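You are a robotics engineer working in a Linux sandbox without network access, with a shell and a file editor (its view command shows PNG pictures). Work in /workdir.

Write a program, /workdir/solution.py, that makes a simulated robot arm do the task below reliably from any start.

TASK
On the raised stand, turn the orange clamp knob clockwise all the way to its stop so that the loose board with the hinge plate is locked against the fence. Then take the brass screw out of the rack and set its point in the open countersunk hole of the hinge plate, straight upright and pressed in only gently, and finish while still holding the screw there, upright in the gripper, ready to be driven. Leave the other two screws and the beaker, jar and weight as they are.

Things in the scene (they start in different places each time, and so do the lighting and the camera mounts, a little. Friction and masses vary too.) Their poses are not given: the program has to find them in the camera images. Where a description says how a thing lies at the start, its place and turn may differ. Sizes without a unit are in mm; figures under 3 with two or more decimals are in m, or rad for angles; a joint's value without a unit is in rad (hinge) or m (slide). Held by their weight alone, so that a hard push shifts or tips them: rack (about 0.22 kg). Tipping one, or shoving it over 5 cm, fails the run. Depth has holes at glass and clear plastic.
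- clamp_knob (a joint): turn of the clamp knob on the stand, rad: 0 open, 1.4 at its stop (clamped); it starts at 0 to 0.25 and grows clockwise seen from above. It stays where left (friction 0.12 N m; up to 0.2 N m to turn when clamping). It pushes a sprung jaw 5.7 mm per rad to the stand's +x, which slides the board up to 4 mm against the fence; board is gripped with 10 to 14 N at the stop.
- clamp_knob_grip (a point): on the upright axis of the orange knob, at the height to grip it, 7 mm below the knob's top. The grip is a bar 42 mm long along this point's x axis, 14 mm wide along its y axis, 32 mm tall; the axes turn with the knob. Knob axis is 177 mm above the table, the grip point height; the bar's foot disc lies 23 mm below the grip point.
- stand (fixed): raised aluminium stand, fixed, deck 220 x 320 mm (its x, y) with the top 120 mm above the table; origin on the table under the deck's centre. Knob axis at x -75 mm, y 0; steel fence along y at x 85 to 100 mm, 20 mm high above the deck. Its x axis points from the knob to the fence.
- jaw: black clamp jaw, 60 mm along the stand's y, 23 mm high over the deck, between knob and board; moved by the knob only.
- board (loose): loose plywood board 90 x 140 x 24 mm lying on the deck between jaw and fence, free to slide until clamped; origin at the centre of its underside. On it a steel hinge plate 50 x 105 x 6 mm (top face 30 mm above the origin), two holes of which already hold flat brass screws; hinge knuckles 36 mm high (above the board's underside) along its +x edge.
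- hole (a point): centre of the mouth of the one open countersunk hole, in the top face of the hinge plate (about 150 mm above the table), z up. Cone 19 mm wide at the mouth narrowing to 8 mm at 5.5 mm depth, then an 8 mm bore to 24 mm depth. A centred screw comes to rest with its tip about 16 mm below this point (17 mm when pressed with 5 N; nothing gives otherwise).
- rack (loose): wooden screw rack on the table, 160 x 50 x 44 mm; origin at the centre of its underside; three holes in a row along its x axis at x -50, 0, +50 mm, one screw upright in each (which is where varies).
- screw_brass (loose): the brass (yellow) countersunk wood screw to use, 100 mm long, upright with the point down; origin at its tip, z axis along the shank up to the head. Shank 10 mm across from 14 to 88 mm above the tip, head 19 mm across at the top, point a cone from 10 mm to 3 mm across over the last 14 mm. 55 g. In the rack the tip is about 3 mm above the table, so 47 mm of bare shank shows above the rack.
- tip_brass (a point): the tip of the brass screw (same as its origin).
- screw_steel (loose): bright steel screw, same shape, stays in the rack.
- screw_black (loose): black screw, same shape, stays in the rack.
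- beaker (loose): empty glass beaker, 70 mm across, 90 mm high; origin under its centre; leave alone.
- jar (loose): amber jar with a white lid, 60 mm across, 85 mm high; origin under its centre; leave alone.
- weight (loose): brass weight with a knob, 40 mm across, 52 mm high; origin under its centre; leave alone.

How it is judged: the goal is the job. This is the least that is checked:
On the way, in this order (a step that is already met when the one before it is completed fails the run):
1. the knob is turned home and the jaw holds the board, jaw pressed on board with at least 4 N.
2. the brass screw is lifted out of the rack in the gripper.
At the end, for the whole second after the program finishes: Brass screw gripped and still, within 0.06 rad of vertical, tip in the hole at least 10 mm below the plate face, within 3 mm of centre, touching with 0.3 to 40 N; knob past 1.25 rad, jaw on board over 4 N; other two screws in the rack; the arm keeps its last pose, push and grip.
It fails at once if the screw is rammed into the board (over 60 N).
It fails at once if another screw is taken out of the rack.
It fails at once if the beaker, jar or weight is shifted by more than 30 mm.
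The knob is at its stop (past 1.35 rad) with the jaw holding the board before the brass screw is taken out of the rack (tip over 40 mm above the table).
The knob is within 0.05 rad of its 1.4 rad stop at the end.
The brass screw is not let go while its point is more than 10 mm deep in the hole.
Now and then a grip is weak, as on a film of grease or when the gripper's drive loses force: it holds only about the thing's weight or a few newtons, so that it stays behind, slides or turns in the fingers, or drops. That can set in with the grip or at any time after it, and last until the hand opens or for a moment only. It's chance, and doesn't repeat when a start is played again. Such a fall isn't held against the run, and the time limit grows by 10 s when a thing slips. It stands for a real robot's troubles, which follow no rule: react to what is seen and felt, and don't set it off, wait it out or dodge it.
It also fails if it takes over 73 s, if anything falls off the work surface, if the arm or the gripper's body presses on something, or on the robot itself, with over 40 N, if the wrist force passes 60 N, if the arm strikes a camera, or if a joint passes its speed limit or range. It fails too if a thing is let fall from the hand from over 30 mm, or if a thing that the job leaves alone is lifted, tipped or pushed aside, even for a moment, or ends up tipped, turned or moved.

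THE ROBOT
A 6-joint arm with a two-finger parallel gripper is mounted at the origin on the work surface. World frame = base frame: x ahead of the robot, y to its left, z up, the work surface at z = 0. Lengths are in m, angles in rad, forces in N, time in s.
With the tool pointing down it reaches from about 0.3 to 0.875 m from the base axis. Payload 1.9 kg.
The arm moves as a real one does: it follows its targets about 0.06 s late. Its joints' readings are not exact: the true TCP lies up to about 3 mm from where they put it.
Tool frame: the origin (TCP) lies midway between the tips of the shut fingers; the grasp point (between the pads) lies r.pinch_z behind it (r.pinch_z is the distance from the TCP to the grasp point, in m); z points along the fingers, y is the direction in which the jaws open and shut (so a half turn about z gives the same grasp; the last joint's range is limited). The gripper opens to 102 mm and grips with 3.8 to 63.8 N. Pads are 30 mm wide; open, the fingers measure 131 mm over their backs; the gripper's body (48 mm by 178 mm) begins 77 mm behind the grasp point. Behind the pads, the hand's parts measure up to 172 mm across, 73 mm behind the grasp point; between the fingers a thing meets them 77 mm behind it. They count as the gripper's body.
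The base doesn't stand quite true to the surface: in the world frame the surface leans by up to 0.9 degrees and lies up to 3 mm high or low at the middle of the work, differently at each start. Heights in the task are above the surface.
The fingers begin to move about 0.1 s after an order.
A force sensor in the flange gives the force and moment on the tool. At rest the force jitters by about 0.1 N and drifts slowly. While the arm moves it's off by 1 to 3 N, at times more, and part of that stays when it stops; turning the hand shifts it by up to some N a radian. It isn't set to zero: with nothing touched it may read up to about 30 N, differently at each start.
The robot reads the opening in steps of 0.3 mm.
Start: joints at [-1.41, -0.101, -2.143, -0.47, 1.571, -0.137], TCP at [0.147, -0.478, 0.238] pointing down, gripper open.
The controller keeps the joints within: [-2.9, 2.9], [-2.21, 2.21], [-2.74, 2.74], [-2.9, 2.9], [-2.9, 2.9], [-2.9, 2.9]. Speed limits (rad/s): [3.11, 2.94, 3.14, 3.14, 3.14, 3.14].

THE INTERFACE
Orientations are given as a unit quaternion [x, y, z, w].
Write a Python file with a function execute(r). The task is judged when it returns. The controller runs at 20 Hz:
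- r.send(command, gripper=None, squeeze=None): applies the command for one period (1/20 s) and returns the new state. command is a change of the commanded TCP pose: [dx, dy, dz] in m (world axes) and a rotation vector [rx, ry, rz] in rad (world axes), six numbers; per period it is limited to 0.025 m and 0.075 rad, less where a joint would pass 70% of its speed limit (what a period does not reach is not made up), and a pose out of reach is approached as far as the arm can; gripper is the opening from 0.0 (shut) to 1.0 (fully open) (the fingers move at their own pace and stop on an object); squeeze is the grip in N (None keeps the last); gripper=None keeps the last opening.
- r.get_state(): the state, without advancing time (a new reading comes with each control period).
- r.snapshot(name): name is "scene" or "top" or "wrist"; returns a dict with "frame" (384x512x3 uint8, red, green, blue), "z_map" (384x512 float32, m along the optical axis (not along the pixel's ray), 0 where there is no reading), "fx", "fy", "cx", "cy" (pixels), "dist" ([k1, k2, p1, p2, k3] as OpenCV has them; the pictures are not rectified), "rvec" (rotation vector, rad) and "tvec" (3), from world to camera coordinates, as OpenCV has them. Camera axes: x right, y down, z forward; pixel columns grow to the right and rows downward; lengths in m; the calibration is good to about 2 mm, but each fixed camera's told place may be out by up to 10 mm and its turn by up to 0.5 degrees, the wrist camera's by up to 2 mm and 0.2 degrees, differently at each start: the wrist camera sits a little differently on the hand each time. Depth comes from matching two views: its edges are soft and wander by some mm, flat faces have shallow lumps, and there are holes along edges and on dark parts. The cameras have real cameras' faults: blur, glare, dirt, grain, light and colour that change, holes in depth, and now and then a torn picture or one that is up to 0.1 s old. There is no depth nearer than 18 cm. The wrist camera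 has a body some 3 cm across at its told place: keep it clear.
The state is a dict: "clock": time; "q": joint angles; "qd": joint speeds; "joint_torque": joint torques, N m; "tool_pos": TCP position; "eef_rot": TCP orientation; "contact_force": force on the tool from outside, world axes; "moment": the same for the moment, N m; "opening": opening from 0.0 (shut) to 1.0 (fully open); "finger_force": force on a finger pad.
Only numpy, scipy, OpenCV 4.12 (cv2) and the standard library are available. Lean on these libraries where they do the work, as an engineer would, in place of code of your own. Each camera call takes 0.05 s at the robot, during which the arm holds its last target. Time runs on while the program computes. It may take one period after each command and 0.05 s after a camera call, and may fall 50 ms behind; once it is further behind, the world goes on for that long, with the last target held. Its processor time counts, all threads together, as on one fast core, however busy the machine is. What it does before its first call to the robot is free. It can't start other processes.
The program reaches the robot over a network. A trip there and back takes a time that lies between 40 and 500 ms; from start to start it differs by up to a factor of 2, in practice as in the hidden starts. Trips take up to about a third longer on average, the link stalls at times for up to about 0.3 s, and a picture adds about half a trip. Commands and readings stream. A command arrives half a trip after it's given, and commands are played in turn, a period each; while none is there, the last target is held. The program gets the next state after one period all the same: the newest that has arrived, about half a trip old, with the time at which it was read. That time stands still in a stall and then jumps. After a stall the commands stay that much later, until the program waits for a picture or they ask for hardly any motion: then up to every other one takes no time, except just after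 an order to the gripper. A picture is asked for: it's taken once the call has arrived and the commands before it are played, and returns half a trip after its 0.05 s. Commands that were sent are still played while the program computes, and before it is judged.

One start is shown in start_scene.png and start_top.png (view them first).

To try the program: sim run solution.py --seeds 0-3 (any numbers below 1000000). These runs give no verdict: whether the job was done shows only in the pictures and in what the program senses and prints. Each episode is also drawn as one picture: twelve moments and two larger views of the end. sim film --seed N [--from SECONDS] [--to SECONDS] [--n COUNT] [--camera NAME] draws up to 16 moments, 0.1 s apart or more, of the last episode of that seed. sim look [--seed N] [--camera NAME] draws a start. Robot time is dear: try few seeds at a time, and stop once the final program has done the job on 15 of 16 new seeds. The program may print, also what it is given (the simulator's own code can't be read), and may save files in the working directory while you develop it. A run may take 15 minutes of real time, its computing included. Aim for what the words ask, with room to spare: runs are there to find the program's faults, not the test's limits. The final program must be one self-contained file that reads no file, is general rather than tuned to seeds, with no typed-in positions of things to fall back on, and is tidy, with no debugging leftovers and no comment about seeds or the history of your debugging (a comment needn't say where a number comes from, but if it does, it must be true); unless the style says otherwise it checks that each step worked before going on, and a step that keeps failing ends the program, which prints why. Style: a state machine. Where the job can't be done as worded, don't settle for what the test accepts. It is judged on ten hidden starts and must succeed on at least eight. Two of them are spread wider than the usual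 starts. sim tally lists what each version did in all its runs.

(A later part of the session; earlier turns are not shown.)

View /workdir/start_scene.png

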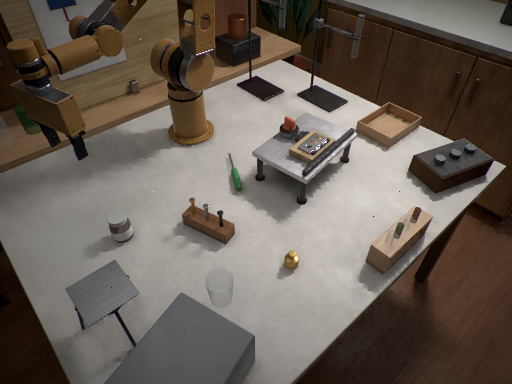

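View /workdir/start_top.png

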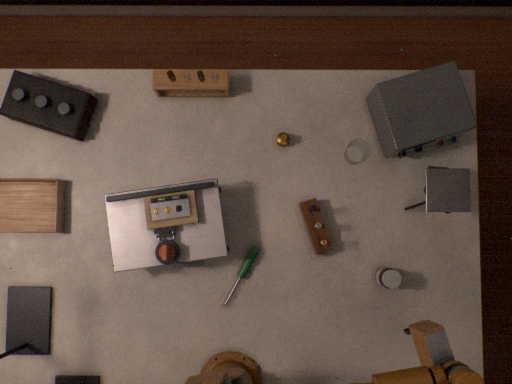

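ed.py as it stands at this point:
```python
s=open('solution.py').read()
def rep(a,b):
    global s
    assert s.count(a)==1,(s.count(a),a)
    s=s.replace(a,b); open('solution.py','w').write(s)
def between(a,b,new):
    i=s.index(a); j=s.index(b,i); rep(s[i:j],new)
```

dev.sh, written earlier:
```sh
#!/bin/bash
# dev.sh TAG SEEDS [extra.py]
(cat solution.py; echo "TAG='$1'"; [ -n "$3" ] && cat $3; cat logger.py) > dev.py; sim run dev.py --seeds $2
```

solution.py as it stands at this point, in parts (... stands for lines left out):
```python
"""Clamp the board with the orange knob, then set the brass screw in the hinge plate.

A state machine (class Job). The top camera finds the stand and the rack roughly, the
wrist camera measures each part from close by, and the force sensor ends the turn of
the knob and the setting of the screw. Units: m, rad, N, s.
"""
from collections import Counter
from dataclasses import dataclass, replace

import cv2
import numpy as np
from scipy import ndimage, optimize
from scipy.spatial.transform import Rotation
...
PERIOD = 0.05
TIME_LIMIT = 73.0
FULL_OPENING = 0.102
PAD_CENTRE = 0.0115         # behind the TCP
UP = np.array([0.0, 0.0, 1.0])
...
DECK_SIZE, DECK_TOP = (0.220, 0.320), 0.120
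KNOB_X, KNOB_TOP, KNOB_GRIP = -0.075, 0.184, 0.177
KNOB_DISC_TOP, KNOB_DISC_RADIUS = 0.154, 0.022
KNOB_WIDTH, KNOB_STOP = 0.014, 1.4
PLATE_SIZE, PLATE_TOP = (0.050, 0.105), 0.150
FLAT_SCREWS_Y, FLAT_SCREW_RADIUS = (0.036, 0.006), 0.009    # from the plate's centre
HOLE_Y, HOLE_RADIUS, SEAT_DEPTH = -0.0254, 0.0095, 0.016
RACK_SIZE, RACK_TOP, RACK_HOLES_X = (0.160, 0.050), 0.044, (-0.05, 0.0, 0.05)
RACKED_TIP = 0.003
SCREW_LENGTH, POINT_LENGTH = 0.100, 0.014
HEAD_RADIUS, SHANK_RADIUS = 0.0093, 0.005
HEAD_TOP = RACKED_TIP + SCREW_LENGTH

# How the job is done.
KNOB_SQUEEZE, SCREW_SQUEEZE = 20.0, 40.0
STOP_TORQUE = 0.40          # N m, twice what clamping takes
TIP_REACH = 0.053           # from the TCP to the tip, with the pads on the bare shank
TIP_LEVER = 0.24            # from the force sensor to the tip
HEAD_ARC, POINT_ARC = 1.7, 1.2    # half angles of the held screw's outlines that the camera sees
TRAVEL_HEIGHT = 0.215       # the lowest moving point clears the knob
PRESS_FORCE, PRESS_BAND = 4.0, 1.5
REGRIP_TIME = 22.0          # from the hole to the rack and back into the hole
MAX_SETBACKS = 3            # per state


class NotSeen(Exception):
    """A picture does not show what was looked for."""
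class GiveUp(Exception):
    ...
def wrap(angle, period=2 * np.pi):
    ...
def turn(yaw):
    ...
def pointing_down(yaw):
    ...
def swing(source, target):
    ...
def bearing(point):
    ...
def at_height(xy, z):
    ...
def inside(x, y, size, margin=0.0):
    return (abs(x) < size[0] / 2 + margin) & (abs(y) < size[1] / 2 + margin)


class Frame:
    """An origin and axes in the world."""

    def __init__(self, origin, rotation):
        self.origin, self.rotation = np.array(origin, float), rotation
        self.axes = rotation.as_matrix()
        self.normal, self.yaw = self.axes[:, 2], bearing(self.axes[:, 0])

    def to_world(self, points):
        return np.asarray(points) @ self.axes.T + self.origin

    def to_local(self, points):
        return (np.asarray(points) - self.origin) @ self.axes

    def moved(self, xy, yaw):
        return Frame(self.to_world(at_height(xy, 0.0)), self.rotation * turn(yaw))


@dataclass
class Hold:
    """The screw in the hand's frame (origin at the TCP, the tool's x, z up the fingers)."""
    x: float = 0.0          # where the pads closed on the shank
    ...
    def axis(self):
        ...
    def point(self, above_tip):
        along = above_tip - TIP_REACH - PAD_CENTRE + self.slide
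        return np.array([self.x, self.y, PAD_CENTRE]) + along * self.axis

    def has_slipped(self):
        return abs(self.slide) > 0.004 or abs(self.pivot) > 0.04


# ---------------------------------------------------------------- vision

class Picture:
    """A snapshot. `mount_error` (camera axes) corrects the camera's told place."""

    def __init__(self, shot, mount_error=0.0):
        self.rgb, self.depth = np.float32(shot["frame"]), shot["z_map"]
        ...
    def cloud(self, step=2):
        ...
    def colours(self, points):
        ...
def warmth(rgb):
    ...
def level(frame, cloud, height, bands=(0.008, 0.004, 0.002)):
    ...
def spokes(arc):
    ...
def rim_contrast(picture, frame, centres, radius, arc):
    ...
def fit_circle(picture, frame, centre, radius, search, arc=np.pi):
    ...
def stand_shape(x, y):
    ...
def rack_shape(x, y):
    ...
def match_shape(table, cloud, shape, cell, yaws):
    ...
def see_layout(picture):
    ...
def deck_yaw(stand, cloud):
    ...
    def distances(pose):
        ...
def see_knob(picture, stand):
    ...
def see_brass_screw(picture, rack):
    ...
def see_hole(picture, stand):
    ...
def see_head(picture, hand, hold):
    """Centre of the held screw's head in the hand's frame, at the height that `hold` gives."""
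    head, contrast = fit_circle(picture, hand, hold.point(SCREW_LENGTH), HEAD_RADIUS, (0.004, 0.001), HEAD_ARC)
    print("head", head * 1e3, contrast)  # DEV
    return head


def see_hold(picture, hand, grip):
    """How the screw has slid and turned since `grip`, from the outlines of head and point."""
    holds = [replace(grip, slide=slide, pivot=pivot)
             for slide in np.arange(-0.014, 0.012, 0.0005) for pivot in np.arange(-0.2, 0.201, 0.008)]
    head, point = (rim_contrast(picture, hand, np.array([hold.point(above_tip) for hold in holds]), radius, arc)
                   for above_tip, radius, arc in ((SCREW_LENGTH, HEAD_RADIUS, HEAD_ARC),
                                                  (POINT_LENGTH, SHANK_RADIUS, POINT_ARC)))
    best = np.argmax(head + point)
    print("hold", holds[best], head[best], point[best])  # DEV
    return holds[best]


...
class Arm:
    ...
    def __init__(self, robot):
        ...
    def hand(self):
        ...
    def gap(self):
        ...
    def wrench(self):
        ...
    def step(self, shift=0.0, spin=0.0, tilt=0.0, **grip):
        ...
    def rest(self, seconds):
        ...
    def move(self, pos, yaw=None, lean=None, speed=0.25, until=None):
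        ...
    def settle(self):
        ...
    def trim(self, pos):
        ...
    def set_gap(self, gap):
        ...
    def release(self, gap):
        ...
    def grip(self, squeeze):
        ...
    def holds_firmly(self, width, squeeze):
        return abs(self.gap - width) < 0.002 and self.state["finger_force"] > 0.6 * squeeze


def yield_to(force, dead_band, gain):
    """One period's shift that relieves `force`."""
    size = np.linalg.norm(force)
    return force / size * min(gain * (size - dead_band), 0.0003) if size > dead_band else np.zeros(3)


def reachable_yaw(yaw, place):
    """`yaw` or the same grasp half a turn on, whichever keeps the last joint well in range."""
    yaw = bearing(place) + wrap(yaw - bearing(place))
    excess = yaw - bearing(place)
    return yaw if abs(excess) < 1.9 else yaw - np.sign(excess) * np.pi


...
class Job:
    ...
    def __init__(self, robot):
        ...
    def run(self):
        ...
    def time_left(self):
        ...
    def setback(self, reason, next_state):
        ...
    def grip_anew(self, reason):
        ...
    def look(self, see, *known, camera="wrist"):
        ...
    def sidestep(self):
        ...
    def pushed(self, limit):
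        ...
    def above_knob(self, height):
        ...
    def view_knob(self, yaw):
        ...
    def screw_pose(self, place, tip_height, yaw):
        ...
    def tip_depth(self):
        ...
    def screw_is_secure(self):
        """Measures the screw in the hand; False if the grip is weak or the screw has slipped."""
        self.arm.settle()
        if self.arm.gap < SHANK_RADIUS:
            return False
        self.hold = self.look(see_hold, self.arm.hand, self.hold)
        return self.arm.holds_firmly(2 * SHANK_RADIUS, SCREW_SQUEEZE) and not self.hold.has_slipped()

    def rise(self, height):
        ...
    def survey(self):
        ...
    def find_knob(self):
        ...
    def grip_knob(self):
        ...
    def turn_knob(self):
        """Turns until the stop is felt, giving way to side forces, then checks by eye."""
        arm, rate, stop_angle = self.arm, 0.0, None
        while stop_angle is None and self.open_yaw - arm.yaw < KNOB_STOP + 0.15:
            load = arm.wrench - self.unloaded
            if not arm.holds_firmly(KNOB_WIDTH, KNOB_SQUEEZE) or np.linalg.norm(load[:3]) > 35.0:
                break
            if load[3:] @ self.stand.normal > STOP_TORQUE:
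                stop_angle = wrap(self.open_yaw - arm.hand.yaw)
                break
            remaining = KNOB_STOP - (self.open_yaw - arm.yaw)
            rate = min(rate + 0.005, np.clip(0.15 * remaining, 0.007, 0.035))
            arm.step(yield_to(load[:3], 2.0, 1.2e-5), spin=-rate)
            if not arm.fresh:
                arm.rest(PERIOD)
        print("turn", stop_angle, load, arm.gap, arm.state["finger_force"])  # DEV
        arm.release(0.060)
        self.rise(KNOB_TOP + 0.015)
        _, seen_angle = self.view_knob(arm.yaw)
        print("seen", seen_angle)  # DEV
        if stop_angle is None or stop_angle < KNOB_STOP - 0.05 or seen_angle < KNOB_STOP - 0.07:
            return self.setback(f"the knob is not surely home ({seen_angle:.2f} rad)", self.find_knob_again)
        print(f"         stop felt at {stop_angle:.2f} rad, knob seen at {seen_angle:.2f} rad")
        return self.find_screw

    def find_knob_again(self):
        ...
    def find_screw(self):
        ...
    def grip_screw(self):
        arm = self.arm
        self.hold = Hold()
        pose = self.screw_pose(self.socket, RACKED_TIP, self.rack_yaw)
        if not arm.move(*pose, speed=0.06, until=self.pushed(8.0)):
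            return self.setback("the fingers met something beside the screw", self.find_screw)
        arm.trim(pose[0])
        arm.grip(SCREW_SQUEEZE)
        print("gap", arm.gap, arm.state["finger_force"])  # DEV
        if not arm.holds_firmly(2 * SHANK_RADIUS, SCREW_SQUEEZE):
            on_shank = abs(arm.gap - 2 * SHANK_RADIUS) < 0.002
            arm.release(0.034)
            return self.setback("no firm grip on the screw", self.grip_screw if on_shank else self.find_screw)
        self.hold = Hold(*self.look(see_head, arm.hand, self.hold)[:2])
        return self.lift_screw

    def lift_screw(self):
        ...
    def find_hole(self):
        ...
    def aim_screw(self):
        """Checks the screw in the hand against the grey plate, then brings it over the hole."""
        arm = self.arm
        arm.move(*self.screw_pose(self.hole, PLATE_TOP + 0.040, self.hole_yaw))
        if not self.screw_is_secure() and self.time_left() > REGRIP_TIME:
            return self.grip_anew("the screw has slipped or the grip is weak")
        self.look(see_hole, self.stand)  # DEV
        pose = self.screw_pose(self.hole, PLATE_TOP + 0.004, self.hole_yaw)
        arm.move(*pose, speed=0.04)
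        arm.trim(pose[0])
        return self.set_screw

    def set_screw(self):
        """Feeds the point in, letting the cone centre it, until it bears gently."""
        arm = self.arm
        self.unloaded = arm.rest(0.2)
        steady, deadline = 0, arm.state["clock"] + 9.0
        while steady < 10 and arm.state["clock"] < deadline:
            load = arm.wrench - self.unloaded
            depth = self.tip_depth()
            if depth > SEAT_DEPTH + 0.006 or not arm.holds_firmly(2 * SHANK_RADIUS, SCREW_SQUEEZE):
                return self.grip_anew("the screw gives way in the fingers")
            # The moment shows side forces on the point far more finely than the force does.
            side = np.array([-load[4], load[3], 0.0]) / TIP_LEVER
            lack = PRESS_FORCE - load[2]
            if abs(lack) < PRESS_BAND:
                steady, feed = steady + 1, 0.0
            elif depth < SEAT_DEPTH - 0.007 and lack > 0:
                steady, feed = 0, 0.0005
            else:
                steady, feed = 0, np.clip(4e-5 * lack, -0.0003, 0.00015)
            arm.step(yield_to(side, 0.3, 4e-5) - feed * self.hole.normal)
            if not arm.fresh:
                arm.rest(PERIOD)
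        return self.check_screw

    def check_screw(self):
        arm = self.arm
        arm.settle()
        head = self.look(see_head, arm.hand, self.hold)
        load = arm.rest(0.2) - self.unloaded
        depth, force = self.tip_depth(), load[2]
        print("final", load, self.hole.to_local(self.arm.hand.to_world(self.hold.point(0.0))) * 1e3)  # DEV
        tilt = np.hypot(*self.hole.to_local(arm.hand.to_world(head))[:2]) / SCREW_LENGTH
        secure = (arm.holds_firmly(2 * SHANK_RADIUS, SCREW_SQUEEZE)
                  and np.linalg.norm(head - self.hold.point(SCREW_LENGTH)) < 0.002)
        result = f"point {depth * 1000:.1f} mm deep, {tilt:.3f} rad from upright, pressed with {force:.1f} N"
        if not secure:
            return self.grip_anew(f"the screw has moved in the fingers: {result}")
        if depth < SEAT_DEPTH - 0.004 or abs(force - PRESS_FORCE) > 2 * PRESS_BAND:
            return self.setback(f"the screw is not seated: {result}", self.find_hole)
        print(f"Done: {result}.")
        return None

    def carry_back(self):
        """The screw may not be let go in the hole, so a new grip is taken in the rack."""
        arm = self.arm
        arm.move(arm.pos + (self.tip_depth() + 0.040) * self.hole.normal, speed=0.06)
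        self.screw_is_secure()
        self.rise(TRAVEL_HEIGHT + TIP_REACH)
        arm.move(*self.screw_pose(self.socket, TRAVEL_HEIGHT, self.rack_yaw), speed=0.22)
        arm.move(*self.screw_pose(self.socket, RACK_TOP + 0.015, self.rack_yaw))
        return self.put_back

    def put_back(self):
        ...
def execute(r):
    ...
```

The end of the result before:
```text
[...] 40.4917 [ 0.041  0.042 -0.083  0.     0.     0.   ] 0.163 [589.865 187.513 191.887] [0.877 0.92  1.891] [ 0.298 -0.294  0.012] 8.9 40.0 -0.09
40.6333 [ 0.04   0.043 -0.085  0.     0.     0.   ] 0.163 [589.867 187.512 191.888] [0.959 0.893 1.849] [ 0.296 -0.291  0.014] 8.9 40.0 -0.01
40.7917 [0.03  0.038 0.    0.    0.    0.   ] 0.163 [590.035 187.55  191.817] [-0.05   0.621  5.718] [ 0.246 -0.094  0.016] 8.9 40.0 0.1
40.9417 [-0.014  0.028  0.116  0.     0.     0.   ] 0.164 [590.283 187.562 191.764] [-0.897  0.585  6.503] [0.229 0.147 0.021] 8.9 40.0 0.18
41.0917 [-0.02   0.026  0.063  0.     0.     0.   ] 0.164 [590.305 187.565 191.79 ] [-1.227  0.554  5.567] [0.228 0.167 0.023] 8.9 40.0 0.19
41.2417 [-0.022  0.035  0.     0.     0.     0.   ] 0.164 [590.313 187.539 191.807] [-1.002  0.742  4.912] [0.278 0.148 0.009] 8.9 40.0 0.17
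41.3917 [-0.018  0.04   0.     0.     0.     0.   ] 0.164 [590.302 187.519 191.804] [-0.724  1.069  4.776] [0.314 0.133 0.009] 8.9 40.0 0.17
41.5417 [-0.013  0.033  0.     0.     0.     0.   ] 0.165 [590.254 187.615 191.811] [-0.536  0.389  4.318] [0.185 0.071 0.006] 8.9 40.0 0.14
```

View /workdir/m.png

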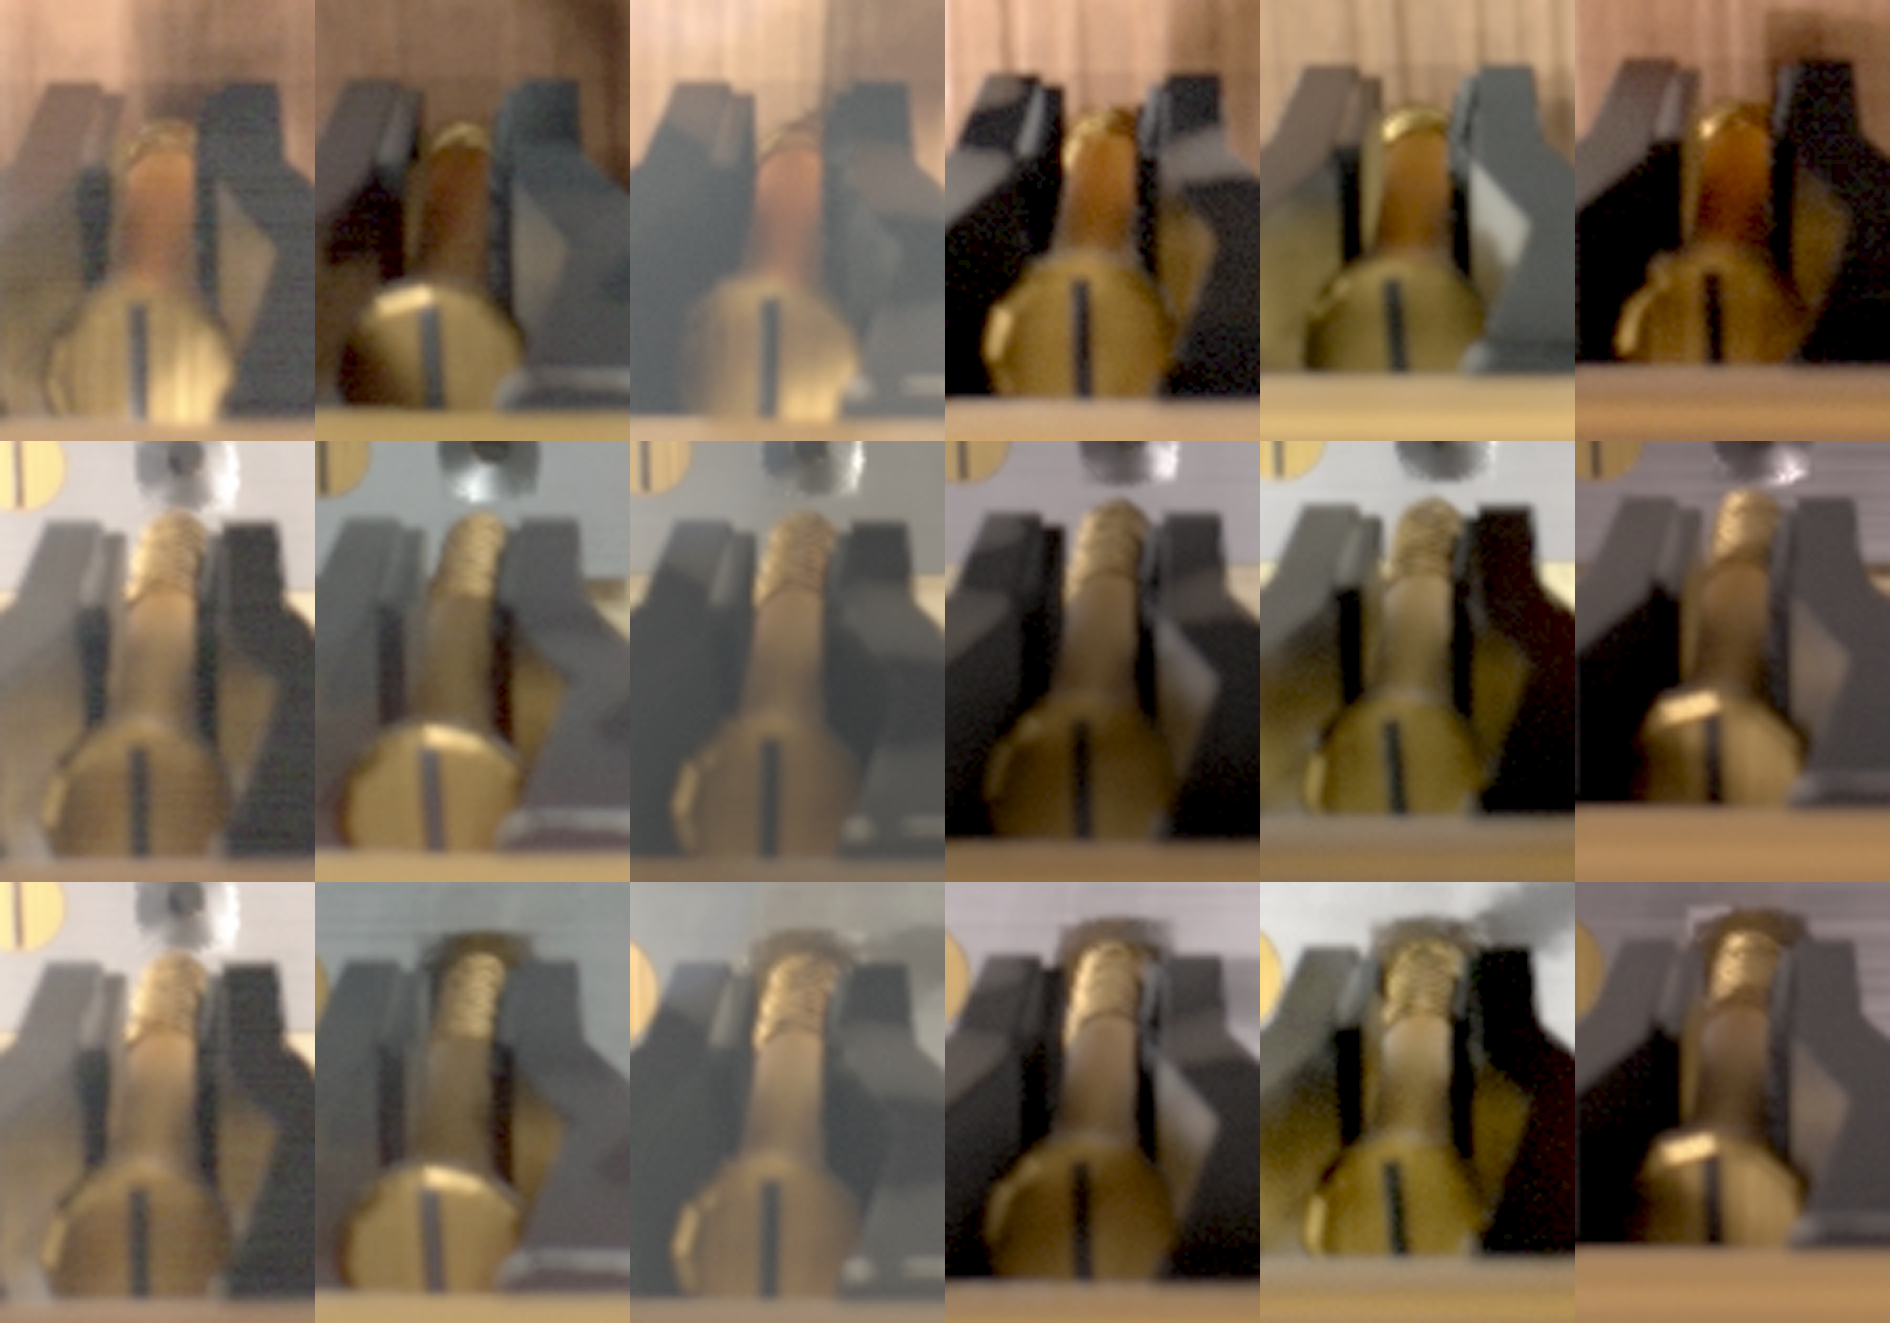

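```bash
cd /workdir; cat > t3.py <<'E'
from solution import *
import solution as S, sys,glob,os,pickle
np.set_printoptions(precision=2,suppress=True,linewidth=200)
S.print=lambda *a:None
def hand(c): s=c['state']; return Frame(s['tool_pos'],Rotation.from_quat(s['eef_rot'])*pointing_down(0).inv())
for f,e in (('094009',(2.57,1.24)),('067481',(2.2,-.28)),('107101',(2.57,1.19)),('089940',(1.09,.87))):
    log,p=pickle.load(open('data/a_'+f+'.pkl','rb'))
    m=(hand(p[2]).axes@np.r_[e,0]*1e-3)@Picture(p[2]).camera.axes
    st,rk=see_layout(Picture(p[0])); sock=see_brass_screw(Picture(p[5],m),rk)
    g=hand(p[6]).to_local(sock.to_world(.07*UP)); print(f,g*1e3); G=Hold(g[0])
    for R,arc in((.0093,1.7),(.0093,2.4),(.0096,2.4),(.009,2.4)):
        S.HEAD_RADIUS,S.HEAD_ARC=R,arc
        h=see_hold(Picture(p[8],m),hand(p[8]),G)
        print('  ',R,arc,[(see_head(Picture(p[k],m),hand(p[k]),G)-G.point(.1))[:2]*1e3 for k in (6,7,8,10)],round(h.slide*1e3,1),round(h.pivot,3))
E
python3 t3.py
```

```text
094009 [ 5.32  2.64 14.11]
   0.0093 1.7 [array([ 1. , -0.8]), array([ 1.1, -0.4]), array([ 1. , -0.4]), array([ 0.6, -0.1])] 0.5 0.016
   0.0093 2.4 [array([-0.6, -0.5]), array([0.4, 0. ]), array([ 1. , -0.2]), array([ 0.6, -0.1])] 0.5 0.016
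   0.0096 2.4 [array([ 0.1, -0.7]), array([-0.2, -0.8]), array([ 0. , -0.7]), array([ 0. , -0.8])] -0.5 0.024
   0.009 2.4 [array([-0.6, -0.1]), array([-0.2,  0. ]), array([ 0.2, -0.1]), array([ 0. , -0.1])] 1.0 0.016
067481 [ 5.53 -0.48 13.95]
   0.0093 1.7 [array([-1.3,  0.5]), array([-0.5,  0.2]), array([-0.5,  0.1]), array([-0.5,  0.2])] 3.0 0.016
   0.0093 2.4 [array([-1. ,  0.6]), array([-0.2,  0.4]), array([-0.3,  0.4]), array([-0.4,  0.5])] 2.0 0.024
   0.0096 2.4 [array([-1. ,  0.4]), array([-0.4, -0.3]), array([-0.6, -0.2]), array([-0.6, -0.1])] 3.0 0.016
   0.009 2.4 [array([-0.9,  1. ]), array([-0.1,  0.5]), array([0. , 0.5]), array([-0.1,  0.6])] 2.0 0.024
107101 [ 5.11  2.9  14.26]
   0.0093 1.7 [array([1.3, 0. ]), array([ 1.2, -0.1]), array([ 1.1, -0.1]), array([ 1.2, -0.2])] -1.5 0.016
   0.0093 2.4 [array([1.5, 0. ]), array([1.2, 0. ]), array([ 1.1, -0.1]), array([ 1.2, -0.1])] -1.0 0.016
   0.0096 2.4 [array([ 1.2, -0.1]), array([ 1.1, -0.1]), array([ 1. , -0.1]), array([ 1. , -0.2])] -1.0 0.016
   0.009 2.4 [array([1.6, 0. ]), array([1.5, 0. ]), array([1.4, 0. ]), array([ 1.4, -0.1])] 0.0 0.008
089940 [ 2.19  1.91 13.53]
   0.0093 1.7 [array([ 1.1, -0.1]), array([1., 0.]), array([ 1. , -0.1]), array([0.9, 0.1])] -1.0 0.016
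   0.0093 2.4 [array([ 1.6, -0.2]), array([1. , 0.1]), array([ 1.9, -0.4]), array([1.1, 0. ])] -1.5 0.024
   0.0096 2.4 [array([ 1.6, -0.3]), array([ 1.6, -0.4]), array([ 0.8, -0.3]), array([ 1.4, -0.4])] -2.0 0.024
   0.009 2.4 [array([1.4, 0.1]), array([1.2, 0.1]), array([1.6, 0. ]), array([1.3, 0. ])] -2.0 0.024
```

```bash
cd /workdir; python3 - <<'E'
from ed import *
between("    x: float = 0.0","# ---------------------------------------------------------------- vision",'''    x: float = GRIP_OFFSET  # where the pads closed on the shank
    slide: float = 0.0      # since then: upwards through the pads
    pivot: float = 0.0      # since then: about the pads' normal

    @property
    def axis(self):
        return np.array([np.sin(self.pivot), 0.0, np.cos(self.pivot)])

    def point(self, above_tip):
        along = above_tip - TIP_REACH - PAD_CENTRE + self.slide
        return np.array([self.x, 0.0, PAD_CENTRE]) + along * self.axis

    def has_slipped(self):
        """True if slide or pivot is beyond what the camera's scatter explains."""
        return abs(self.slide) > 0.005 or abs(self.pivot) > 0.03


''')
rep("TIP_LEVER = ","GRIP_OFFSET = 0.004         # towards the wrist camera, which then sees both head and point\nTIP_LEVER = ")
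rep("HEAD_RADIUS, SHANK_RADIUS = 0.0093, 0.005","HEAD_RADIUS, SHANK_RADIUS, THREAD_RADIUS = 0.0093, 0.005, 0.0043")
rep("(POINT_LENGTH, SHANK_RADIUS, POINT_ARC)","(POINT_LENGTH, THREAD_RADIUS, POINT_ARC)")
rep("HEAD_ARC, POINT_ARC = 1.7,","HEAD_ARC, POINT_ARC = 2.0,")
rep("STOP_TORQUE = 0.40          # N m, twice what clamping takes","STOP_TORQUE = 0.30          # N m: a sudden rise by more than clamping takes")
rep("PRESS_FORCE, PRESS_BAND = 4.0, 1.5","PRESS_FORCE, PRESS_BAND = 5.5, 2.5")
rep("from collections import Counter","from collections import Counter, deque")
rep('''        arm, rate, stop_angle = self.arm, 0.0, None
''','''        arm, rate, stop_angle = self.arm, 0.0, None
        torques = deque(maxlen=10)      # only recent ones: the sensor's zero wanders as the hand turns
''')
rep('''            if load[3:] @ self.stand.normal > STOP_TORQUE:''','''            if self.open_yaw - arm.yaw > KNOB_STOP - 0.1:
                torques.append(load[3:] @ self.stand.normal)
            if torques and torques[-1] - min(torques) > STOP_TORQUE:''')
rep('''        self.hold = self.look(see_hold, self.arm.hand, self.hold)
''','''        seen = self.look(see_hold, self.arm.hand, self.hold)
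        self.hold = seen if seen.has_slipped() else Hold(seen.x)
''')
rep("self.hold = Hold(*self.look(see_head, arm.hand, self.hold)[:2])","self.hold = Hold(arm.hand.to_local(self.socket.to_world((RACKED_TIP + TIP_REACH) * UP))[0])")
rep('''        arm.trim(pose[0])
        return self.set_screw''','''        arm.trim(pose[0])
        self.unloaded = arm.rest(0.2)
        return self.set_screw''')
rep("        self.look(see_hole, self.stand)  # DEV\n","")
between("    def set_screw","    def carry_back",'''    def set_screw(self):
        """Feeds the point in, letting the hole centre it, until it bears gently."""
        arm = self.arm
        steady, deadline = 0, arm.state["clock"] + min(8.0, self.time_left() - 2.0)
        while steady < 8 and arm.state["clock"] < deadline:
            press, side = tip_forces(arm.wrench - self.unloaded)
            depth = self.tip_depth()
            if depth > SEAT_DEPTH + 0.006 or arm.state["finger_force"] < FIRM_SHARE * SCREW_SQUEEZE:
                return self.grip_anew("the screw gives way in the fingers")
            if abs(press - PRESS_FORCE) < PRESS_BAND:
                feed = 0.0
            elif depth < SEAT_DEPTH - 0.006 and press < 2.0:
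                feed = 0.0005
                self.unloaded[2] += 0.1 * press     # the sensor's zero shifts while the arm moves
            else:
                feed = np.clip(3e-5 * (PRESS_FORCE - press), -0.0003, 0.00015)
            steady = steady + 1 if feed == 0.0 and np.linalg.norm(side) < 1.5 else 0
            arm.step(yield_to(side, 0.4, 5e-5) - feed * self.hole.normal)
            if not arm.fresh:
                arm.rest(PERIOD)
        return self.check_screw

    def check_screw(self):
        arm = self.arm
        arm.settle()
        depth = self.tip_depth()
        if depth < SEAT_DEPTH - 0.0055:
            return self.setback(f"the point is stuck only {depth * 1000:.1f} mm deep", self.find_hole)
        seated = replace(self.hold, slide=self.hold.slide + depth - SEAT_DEPTH)
        head = self.look(see_head, arm.hand, seated)
        tilt = np.hypot(*self.hole.to_local(arm.hand.to_world(head))[:2]) / (SCREW_LENGTH - POINT_LENGTH)
        press, side = tip_forces(arm.rest(0.2) - self.unloaded)
        print("final", side, self.hole.to_local(arm.hand.to_world(head))*1e3, self.hole.to_local(self.arm.hand.to_world(self.hold.point(0.0))) * 1e3)  # DEV
        result = f"point {depth * 1000:.1f} mm deep, {tilt:.3f} rad from upright, pressed with {press:.1f} N"
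        if tilt > 0.04 or arm.state["finger_force"] < FIRM_SHARE * SCREW_SQUEEZE:
            return self.grip_anew(f"the screw is crooked or loosely held ({result})")
        if abs(press - PRESS_FORCE) > PRESS_BAND + 0.7 or np.linalg.norm(side) > 2.5:
            return self.setback(f"the screw does not bear evenly ({result})", self.set_screw)
        print(f"Done: {result}.")
        return None

''')
rep("> 0.6 * squeeze","> FIRM_SHARE * squeeze")
rep("STOP_TORQUE = ","FIRM_SHARE = 0.6            # of the squeeze that a firm grip shows at the pads\nSTOP_TORQUE = ")
rep("def reachable_yaw",'''def tip_forces(load):
    """Upward force on the tip, and the side force, which the moment shows more finely."""
    return load[2], np.array([-load[4], load[3], 0.0]) / TIP_LEVER


def reachable_yaw''')
rep("HEAD_RADIUS, (0.004, 0.001), HEAD_ARC","HEAD_RADIUS, (0.006, 0.001), HEAD_ARC")
E
./dev.sh c 5-12 | grep -v -e trim -e '  ->' -e drawn
```

```text
seed 5: ran (34.63 s, 0.16 s of it while the program computed)
  peaks (forces smoothed over 0.04 s; joint_speed as a share of its limit): {'wrist_N': 11.36, 'joint_speed': 0.46}
  printed:
      0.0 s  survey
      0.1 s  find_knob
    mount [-0.3999  1.3965  0.    ] 0.009950201153863025 0.027679101508715442
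      6.7 s  grip_knob
      9.8 s  turn_knob
    turn 1.4087125664139677 [ 3.2279  0.7684 -3.1876 -0.2427 -0.4177 -0.1634] 0.013975480580619851 20.12948513031006
    seen 1.4031705690355725
             stop felt at 1.41 rad, knob seen at 1.40 rad
     14.4 s  find_screw
     18.9 s  grip_screw
    gap 0.008893487642212632 39.97594189040683
     21.1 s  lift_screw
     22.1 s  find_hole
    hole 0.94510555 0.029900167223612644 0.26662657 [ 0.0401 -0.034   0.15  ]
     25.9 s  aim_screw
    hold Hold(x=np.float64(0.003799434820960428), slide=np.float64(-0.004999999999999992), pivot=np.float64(1.6653345369377348e-16)) 0.883139 0.7625798
     29.0 s  set_screw
     32.7 s  check_screw
    head [ 5.6994 -0.4    46.616 ] 0.8311159
    final [-0.0804  1.1108  0.    ] [  1.812   -1.1476 233.9673] [  0.1176  -0.6971 134.3478]
    Done: point 15.6 mm deep, 0.025 rad from upright, pressed with 5.4 N.
    LOG data/c_087529.pkl
seed 6: ran (36.0 s, 0.19 s of it while the program computed)
  peaks (forces smoothed over 0.04 s; joint_speed as a share of its limit): {'wrist_N': 9.03, 'joint_speed': 0.69}
  printed:
      0.0 s  survey
      0.1 s  find_knob
    mount [1.354  1.2964 0.    ] 0.13206264011399926 0.023214441250464513
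      6.4 s  grip_knob
      9.4 s  turn_knob
    turn 1.4089998920283513 [ 4.3022  1.3794 -4.7085  0.1237 -0.294   0.7195] 0.013975480580619851 20.048208832740784
    seen 1.3914086233110081
             stop felt at 1.41 rad, knob seen at 1.39 rad
     14.1 s  find_screw
     19.0 s  grip_screw
    gap 0.008893487642212632 39.977789033314366
     21.6 s  lift_screw
     22.5 s  find_hole
    hole 0.8592873 0.030000166666203705 0.25158855 [ 0.0402 -0.0144  0.15  ]
     26.2 s  aim_screw
    hold Hold(x=np.float64(0.004274166607270844), slide=np.float64(0.0015000000000000135), pivot=np.float64(1.6653345369377348e-16)) 0.73564875 0.80663234
     29.4 s  set_screw
     34.0 s  check_screw
    head [ 2.1742  0.     48.2043] 0.73730564
    final [0.0265 0.0502 0.    ] [ -1.8202  -0.4941 233.9997] [  0.5001  -0.4572 132.8003]
    Done: point 17.2 mm deep, 0.022 rad from upright, pressed with 6.3 N.
    LOG data/c_112979.pkl
seed 7: ran (34.63 s, 0.21 s of it while the program computed)
  peaks (forces smoothed over 0.04 s; joint_speed as a share of its limit): {'wrist_N': 10.57, 'joint_speed': 0.67}
  printed:
      0.0 s  survey
      0.1 s  find_knob
    mount [1.3609 0.0643 0.    ] 0.2089495780178312 -0.395336199357301
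      7.2 s  grip_knob
      9.7 s  turn_knob
    turn 1.4133721118510536 [-3.7407 -1.3449  5.7401  0.1301  1.043   0.7234] 0.013975480580619851 20.124860107898712
    seen 1.4107215010512302
             stop felt at 1.41 rad, knob seen at 1.41 rad
     14.5 s  find_screw
     19.1 s  grip_screw
    gap 0.008893487642212632 39.90614343829142
     21.3 s  lift_screw
     22.2 s  find_hole
    hole 0.9441148 0.029900000000000003 0.3156704 [0.0399 0.0047 0.15  ]
     26.0 s  aim_screw
    hold Hold(x=np.float64(0.0038711108676166926), slide=np.float64(-0.0009999999999999887), pivot=np.float64(0.01600000000000018)) 0.5750215 0.8147379
     28.8 s  set_screw
     32.6 s  check_screw
    head [ 3.8711  0.4    47.6148] 0.6132995
    final [-0.1406  1.3157  0.    ] [  1.3922   0.0071 233.9362] [  1.5173  -0.3507 133.3213]
    Done: point 16.6 mm deep, 0.016 rad from upright, pressed with 5.5 N.
    LOG data/c_092589.pkl
seed 8: ran (35.16 s, 0.2 s of it while the program computed)
  peaks (forces smoothed over 0.04 s; joint_speed as a share of its limit): {'wrist_N': 17.79, 'joint_speed': 0.52}
  printed:
      0.0 s  survey
      0.1 s  find_knob
    mount [1.6311 0.3375 0.    ] 0.10343356383940061 0.13308308281936004
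      6.5 s  grip_knob
      9.6 s  turn_knob
    turn 1.410993088450776 [  8.0101   2.4685 -11.3287   0.6642  -3.1498   0.623 ] 0.013975480580619851 20.07999837398529
    seen 1.4203547624578003
             stop felt at 1.41 rad, knob seen at 1.42 rad
     14.7 s  find_screw
     19.3 s  grip_screw
    gap 0.008893487642212632 39.75242734150015
     21.6 s  lift_screw
     22.6 s  find_hole
    hole 0.94619286 0.030100166112498442 0.27231973 [ 0.0399 -0.034   0.15  ]
     26.1 s  aim_screw
    hold Hold(x=np.float64(0.003911632292228692), slide=np.float64(0.0005000000000000126), pivot=np.float64(0.008000000000000174)) 0.6857975 0.8057836
     29.6 s  set_screw
     33.1 s  check_screw
    head [ 4.1116  0.5    46.9862] 0.7190853
    final [-0.2867 -0.1893  0.    ] [  0.9253   0.6317 233.9985] [  0.9338   0.1131 134.0122]
    Done: point 16.0 mm deep, 0.013 rad from upright, pressed with 5.6 N.
    LOG data/c_123276.pkl
seed 9: ran (34.17 s, 0.18 s of it while the program computed)
  peaks (forces smoothed over 0.04 s; joint_speed as a share of its limit): {'wrist_N': 7.78, 'joint_speed': 0.47}
  printed:
      0.0 s  survey
      0.1 s  find_knob
    mount [0.9585 1.8186 0.    ] 0.22204845355128078 0.5681358317279173
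      6.3 s  grip_knob
      9.1 s  turn_knob
    turn 1.4046345005519978 [ 2.5898  0.4795 -5.2054  0.4487  0.0347  0.573 ] 0.013975480580619851 20.04889190196991
    seen 1.3914318824725835
             stop felt at 1.40 rad, knob seen at 1.39 rad
     13.6 s  find_screw
     18.0 s  grip_screw
    gap 0.008893487642212632 39.96159731414082
     20.3 s  lift_screw
     21.2 s  find_hole
    hole 0.9356012 0.030100166112498442 0.3561875 [0.0401 0.0083 0.15  ]
     25.1 s  aim_screw
    hold Hold(x=np.float64(0.004103124810363741), slide=np.float64(0.0005000000000000126), pivot=np.float64(1.6653345369377348e-16)) 0.7518946 0.75095737
     28.0 s  set_screw
     32.1 s  check_screw
    head [ 4.1031  0.5    48.1884] 0.7829937
    final [0.2344 0.1836 0.    ] [  0.4837   0.8531 233.932 ] [  0.5916   0.3199 132.7438]
    Done: point 17.2 mm deep, 0.011 rad from upright, pressed with 5.3 N.
    LOG data/c_075197.pkl
seed 10: ran (32.72 s, 0.33 s of it while the program computed)
  peaks (forces smoothed over 0.04 s; joint_speed as a share of its limit): {'wrist_N': 16.62, 'joint_speed': 0.68}
  printed:
      0.0 s  survey
      0.1 s  find_knob
    mount [ 2.1514 -0.5922  0.    ] 0.2197335549893118 -0.14503353097999347
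      6.6 s  grip_knob
      9.7 s  turn_knob
    turn 1.4105023205944853 [ 3.7017 -0.4522 -2.7839 -0.1909 -0.8977  0.4387] 0.013975480580619851 20.098891854286194
    seen 1.4008435727779485
             stop felt at 1.41 rad, knob seen at 1.40 rad
     14.2 s  find_screw
     18.0 s  grip_screw
    gap 0.008893487642212632 39.94037183923876
     20.2 s  lift_screw
     21.2 s  find_hole
    hole 0.94592905 0.029900167223612644 0.25857693 [ 0.0399 -0.0537  0.15  ]
     24.0 s  aim_screw
    hold Hold(x=np.float64(0.003916164816460232), slide=np.float64(-0.0019999999999999896), pivot=np.float64(0.008000000000000174)) 0.94066334 0.87264025
     27.3 s  set_screw
     30.7 s  check_screw
    head [ 4.6162 -0.1    46.4649] 0.94711477
    final [-0.2735  0.5749  0.    ] [  1.4451  -1.0725 233.999 ] [  0.997   -0.9539 134.5327]
    Done: point 15.5 mm deep, 0.021 rad from upright, pressed with 5.8 N.
    LOG data/c_113229.pkl
seed 11: ran (33.3 s, 0.16 s of it while the program computed)
  peaks (forces smoothed over 0.04 s; joint_speed as a share of its limit): {'wrist_N': 21.61, 'joint_speed': 0.67}
  printed:
      0.0 s  survey
      0.1 s  find_knob
    mount [2.502  1.5075 0.    ] 0.025886424995354096 -0.5154054383233738
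      6.8 s  grip_knob
      9.8 s  turn_knob
    turn 1.4055029570996602 [-1.7629 -2.5805  1.4465 -0.6475 -0.1911  0.357 ] 0.013975480580619851 20.042797923088074
    seen 1.4095033482072437
             stop felt at 1.41 rad, knob seen at 1.41 rad
     14.3 s  find_screw
     18.7 s  grip_screw
    gap 0.008893487642212632 39.99753977179182
     20.9 s  lift_screw
     21.9 s  find_hole
    hole 0.9367627 0.030100166112498453 0.25966686 [0.0401 0.009  0.15  ]
     25.3 s  aim_screw
    hold Hold(x=np.float64(0.003918879756455373), slide=np.float64(-0.00249999999999999), pivot=np.float64(0.008000000000000174)) 0.8749548 0.7908577
     28.4 s  set_screw
     31.3 s  check_screw
    head [ 3.9189  0.2    44.4266] 0.98168886
    final [0.1355 1.0944 0.    ] [  0.8861   0.1949 233.952 ] [  1.041    0.0588 136.5254]
    Done: point 13.4 mm deep, 0.011 rad from upright, pressed with 5.3 N.
    LOG data/c_074482.pkl
seed 12: ran (33.74 s, 0.28 s of it while the program computed)
  peaks (forces smoothed over 0.04 s; joint_speed as a share of its limit): {'wrist_N': 5.56, 'joint_speed': 0.64}
  printed:
      0.0 s  survey
      0.1 s  find_knob
    mount [0.6624 0.6904 0.    ] 0.03806947302477037 0.12906323788266774
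      7.6 s  grip_knob
     10.2 s  turn_knob
    turn 1.412381135931791 [ 1.2249 -2.0397 -1.1373 -0.9056 -0.5885  1.2586] 0.013975480580619851 20.126734972000122
    seen 1.412179177925659
             stop felt at 1.41 rad, knob seen at 1.41 rad
     14.9 s  find_screw
     19.1 s  grip_screw
    gap 0.008893487642212632 39.94088662296065
     20.9 s  lift_screw
     21.9 s  find_hole
    hole 0.9301045 0.03010066444449358 0.11192435 [ 0.0398 -0.0463  0.15  ]
     25.4 s  aim_screw
    hold Hold(x=np.float64(0.003907798731388993), slide=np.float64(-0.0004999999999999883), pivot=np.float64(1.6653345369377348e-16)) 0.98397744 0.7928831
     28.2 s  set_screw
     31.8 s  check_screw
    head [ 4.3078  0.3    46.6578] 1.0686189
    final [-0.0757 -0.219   0.    ] [  1.1392  -0.3229 233.9802] [  0.9159  -0.6241 134.3218]
    Done: point 15.7 mm deep, 0.014 rad from upright, pressed with 5.5 N.
    LOG data/c_094553.pkl
8 run
```

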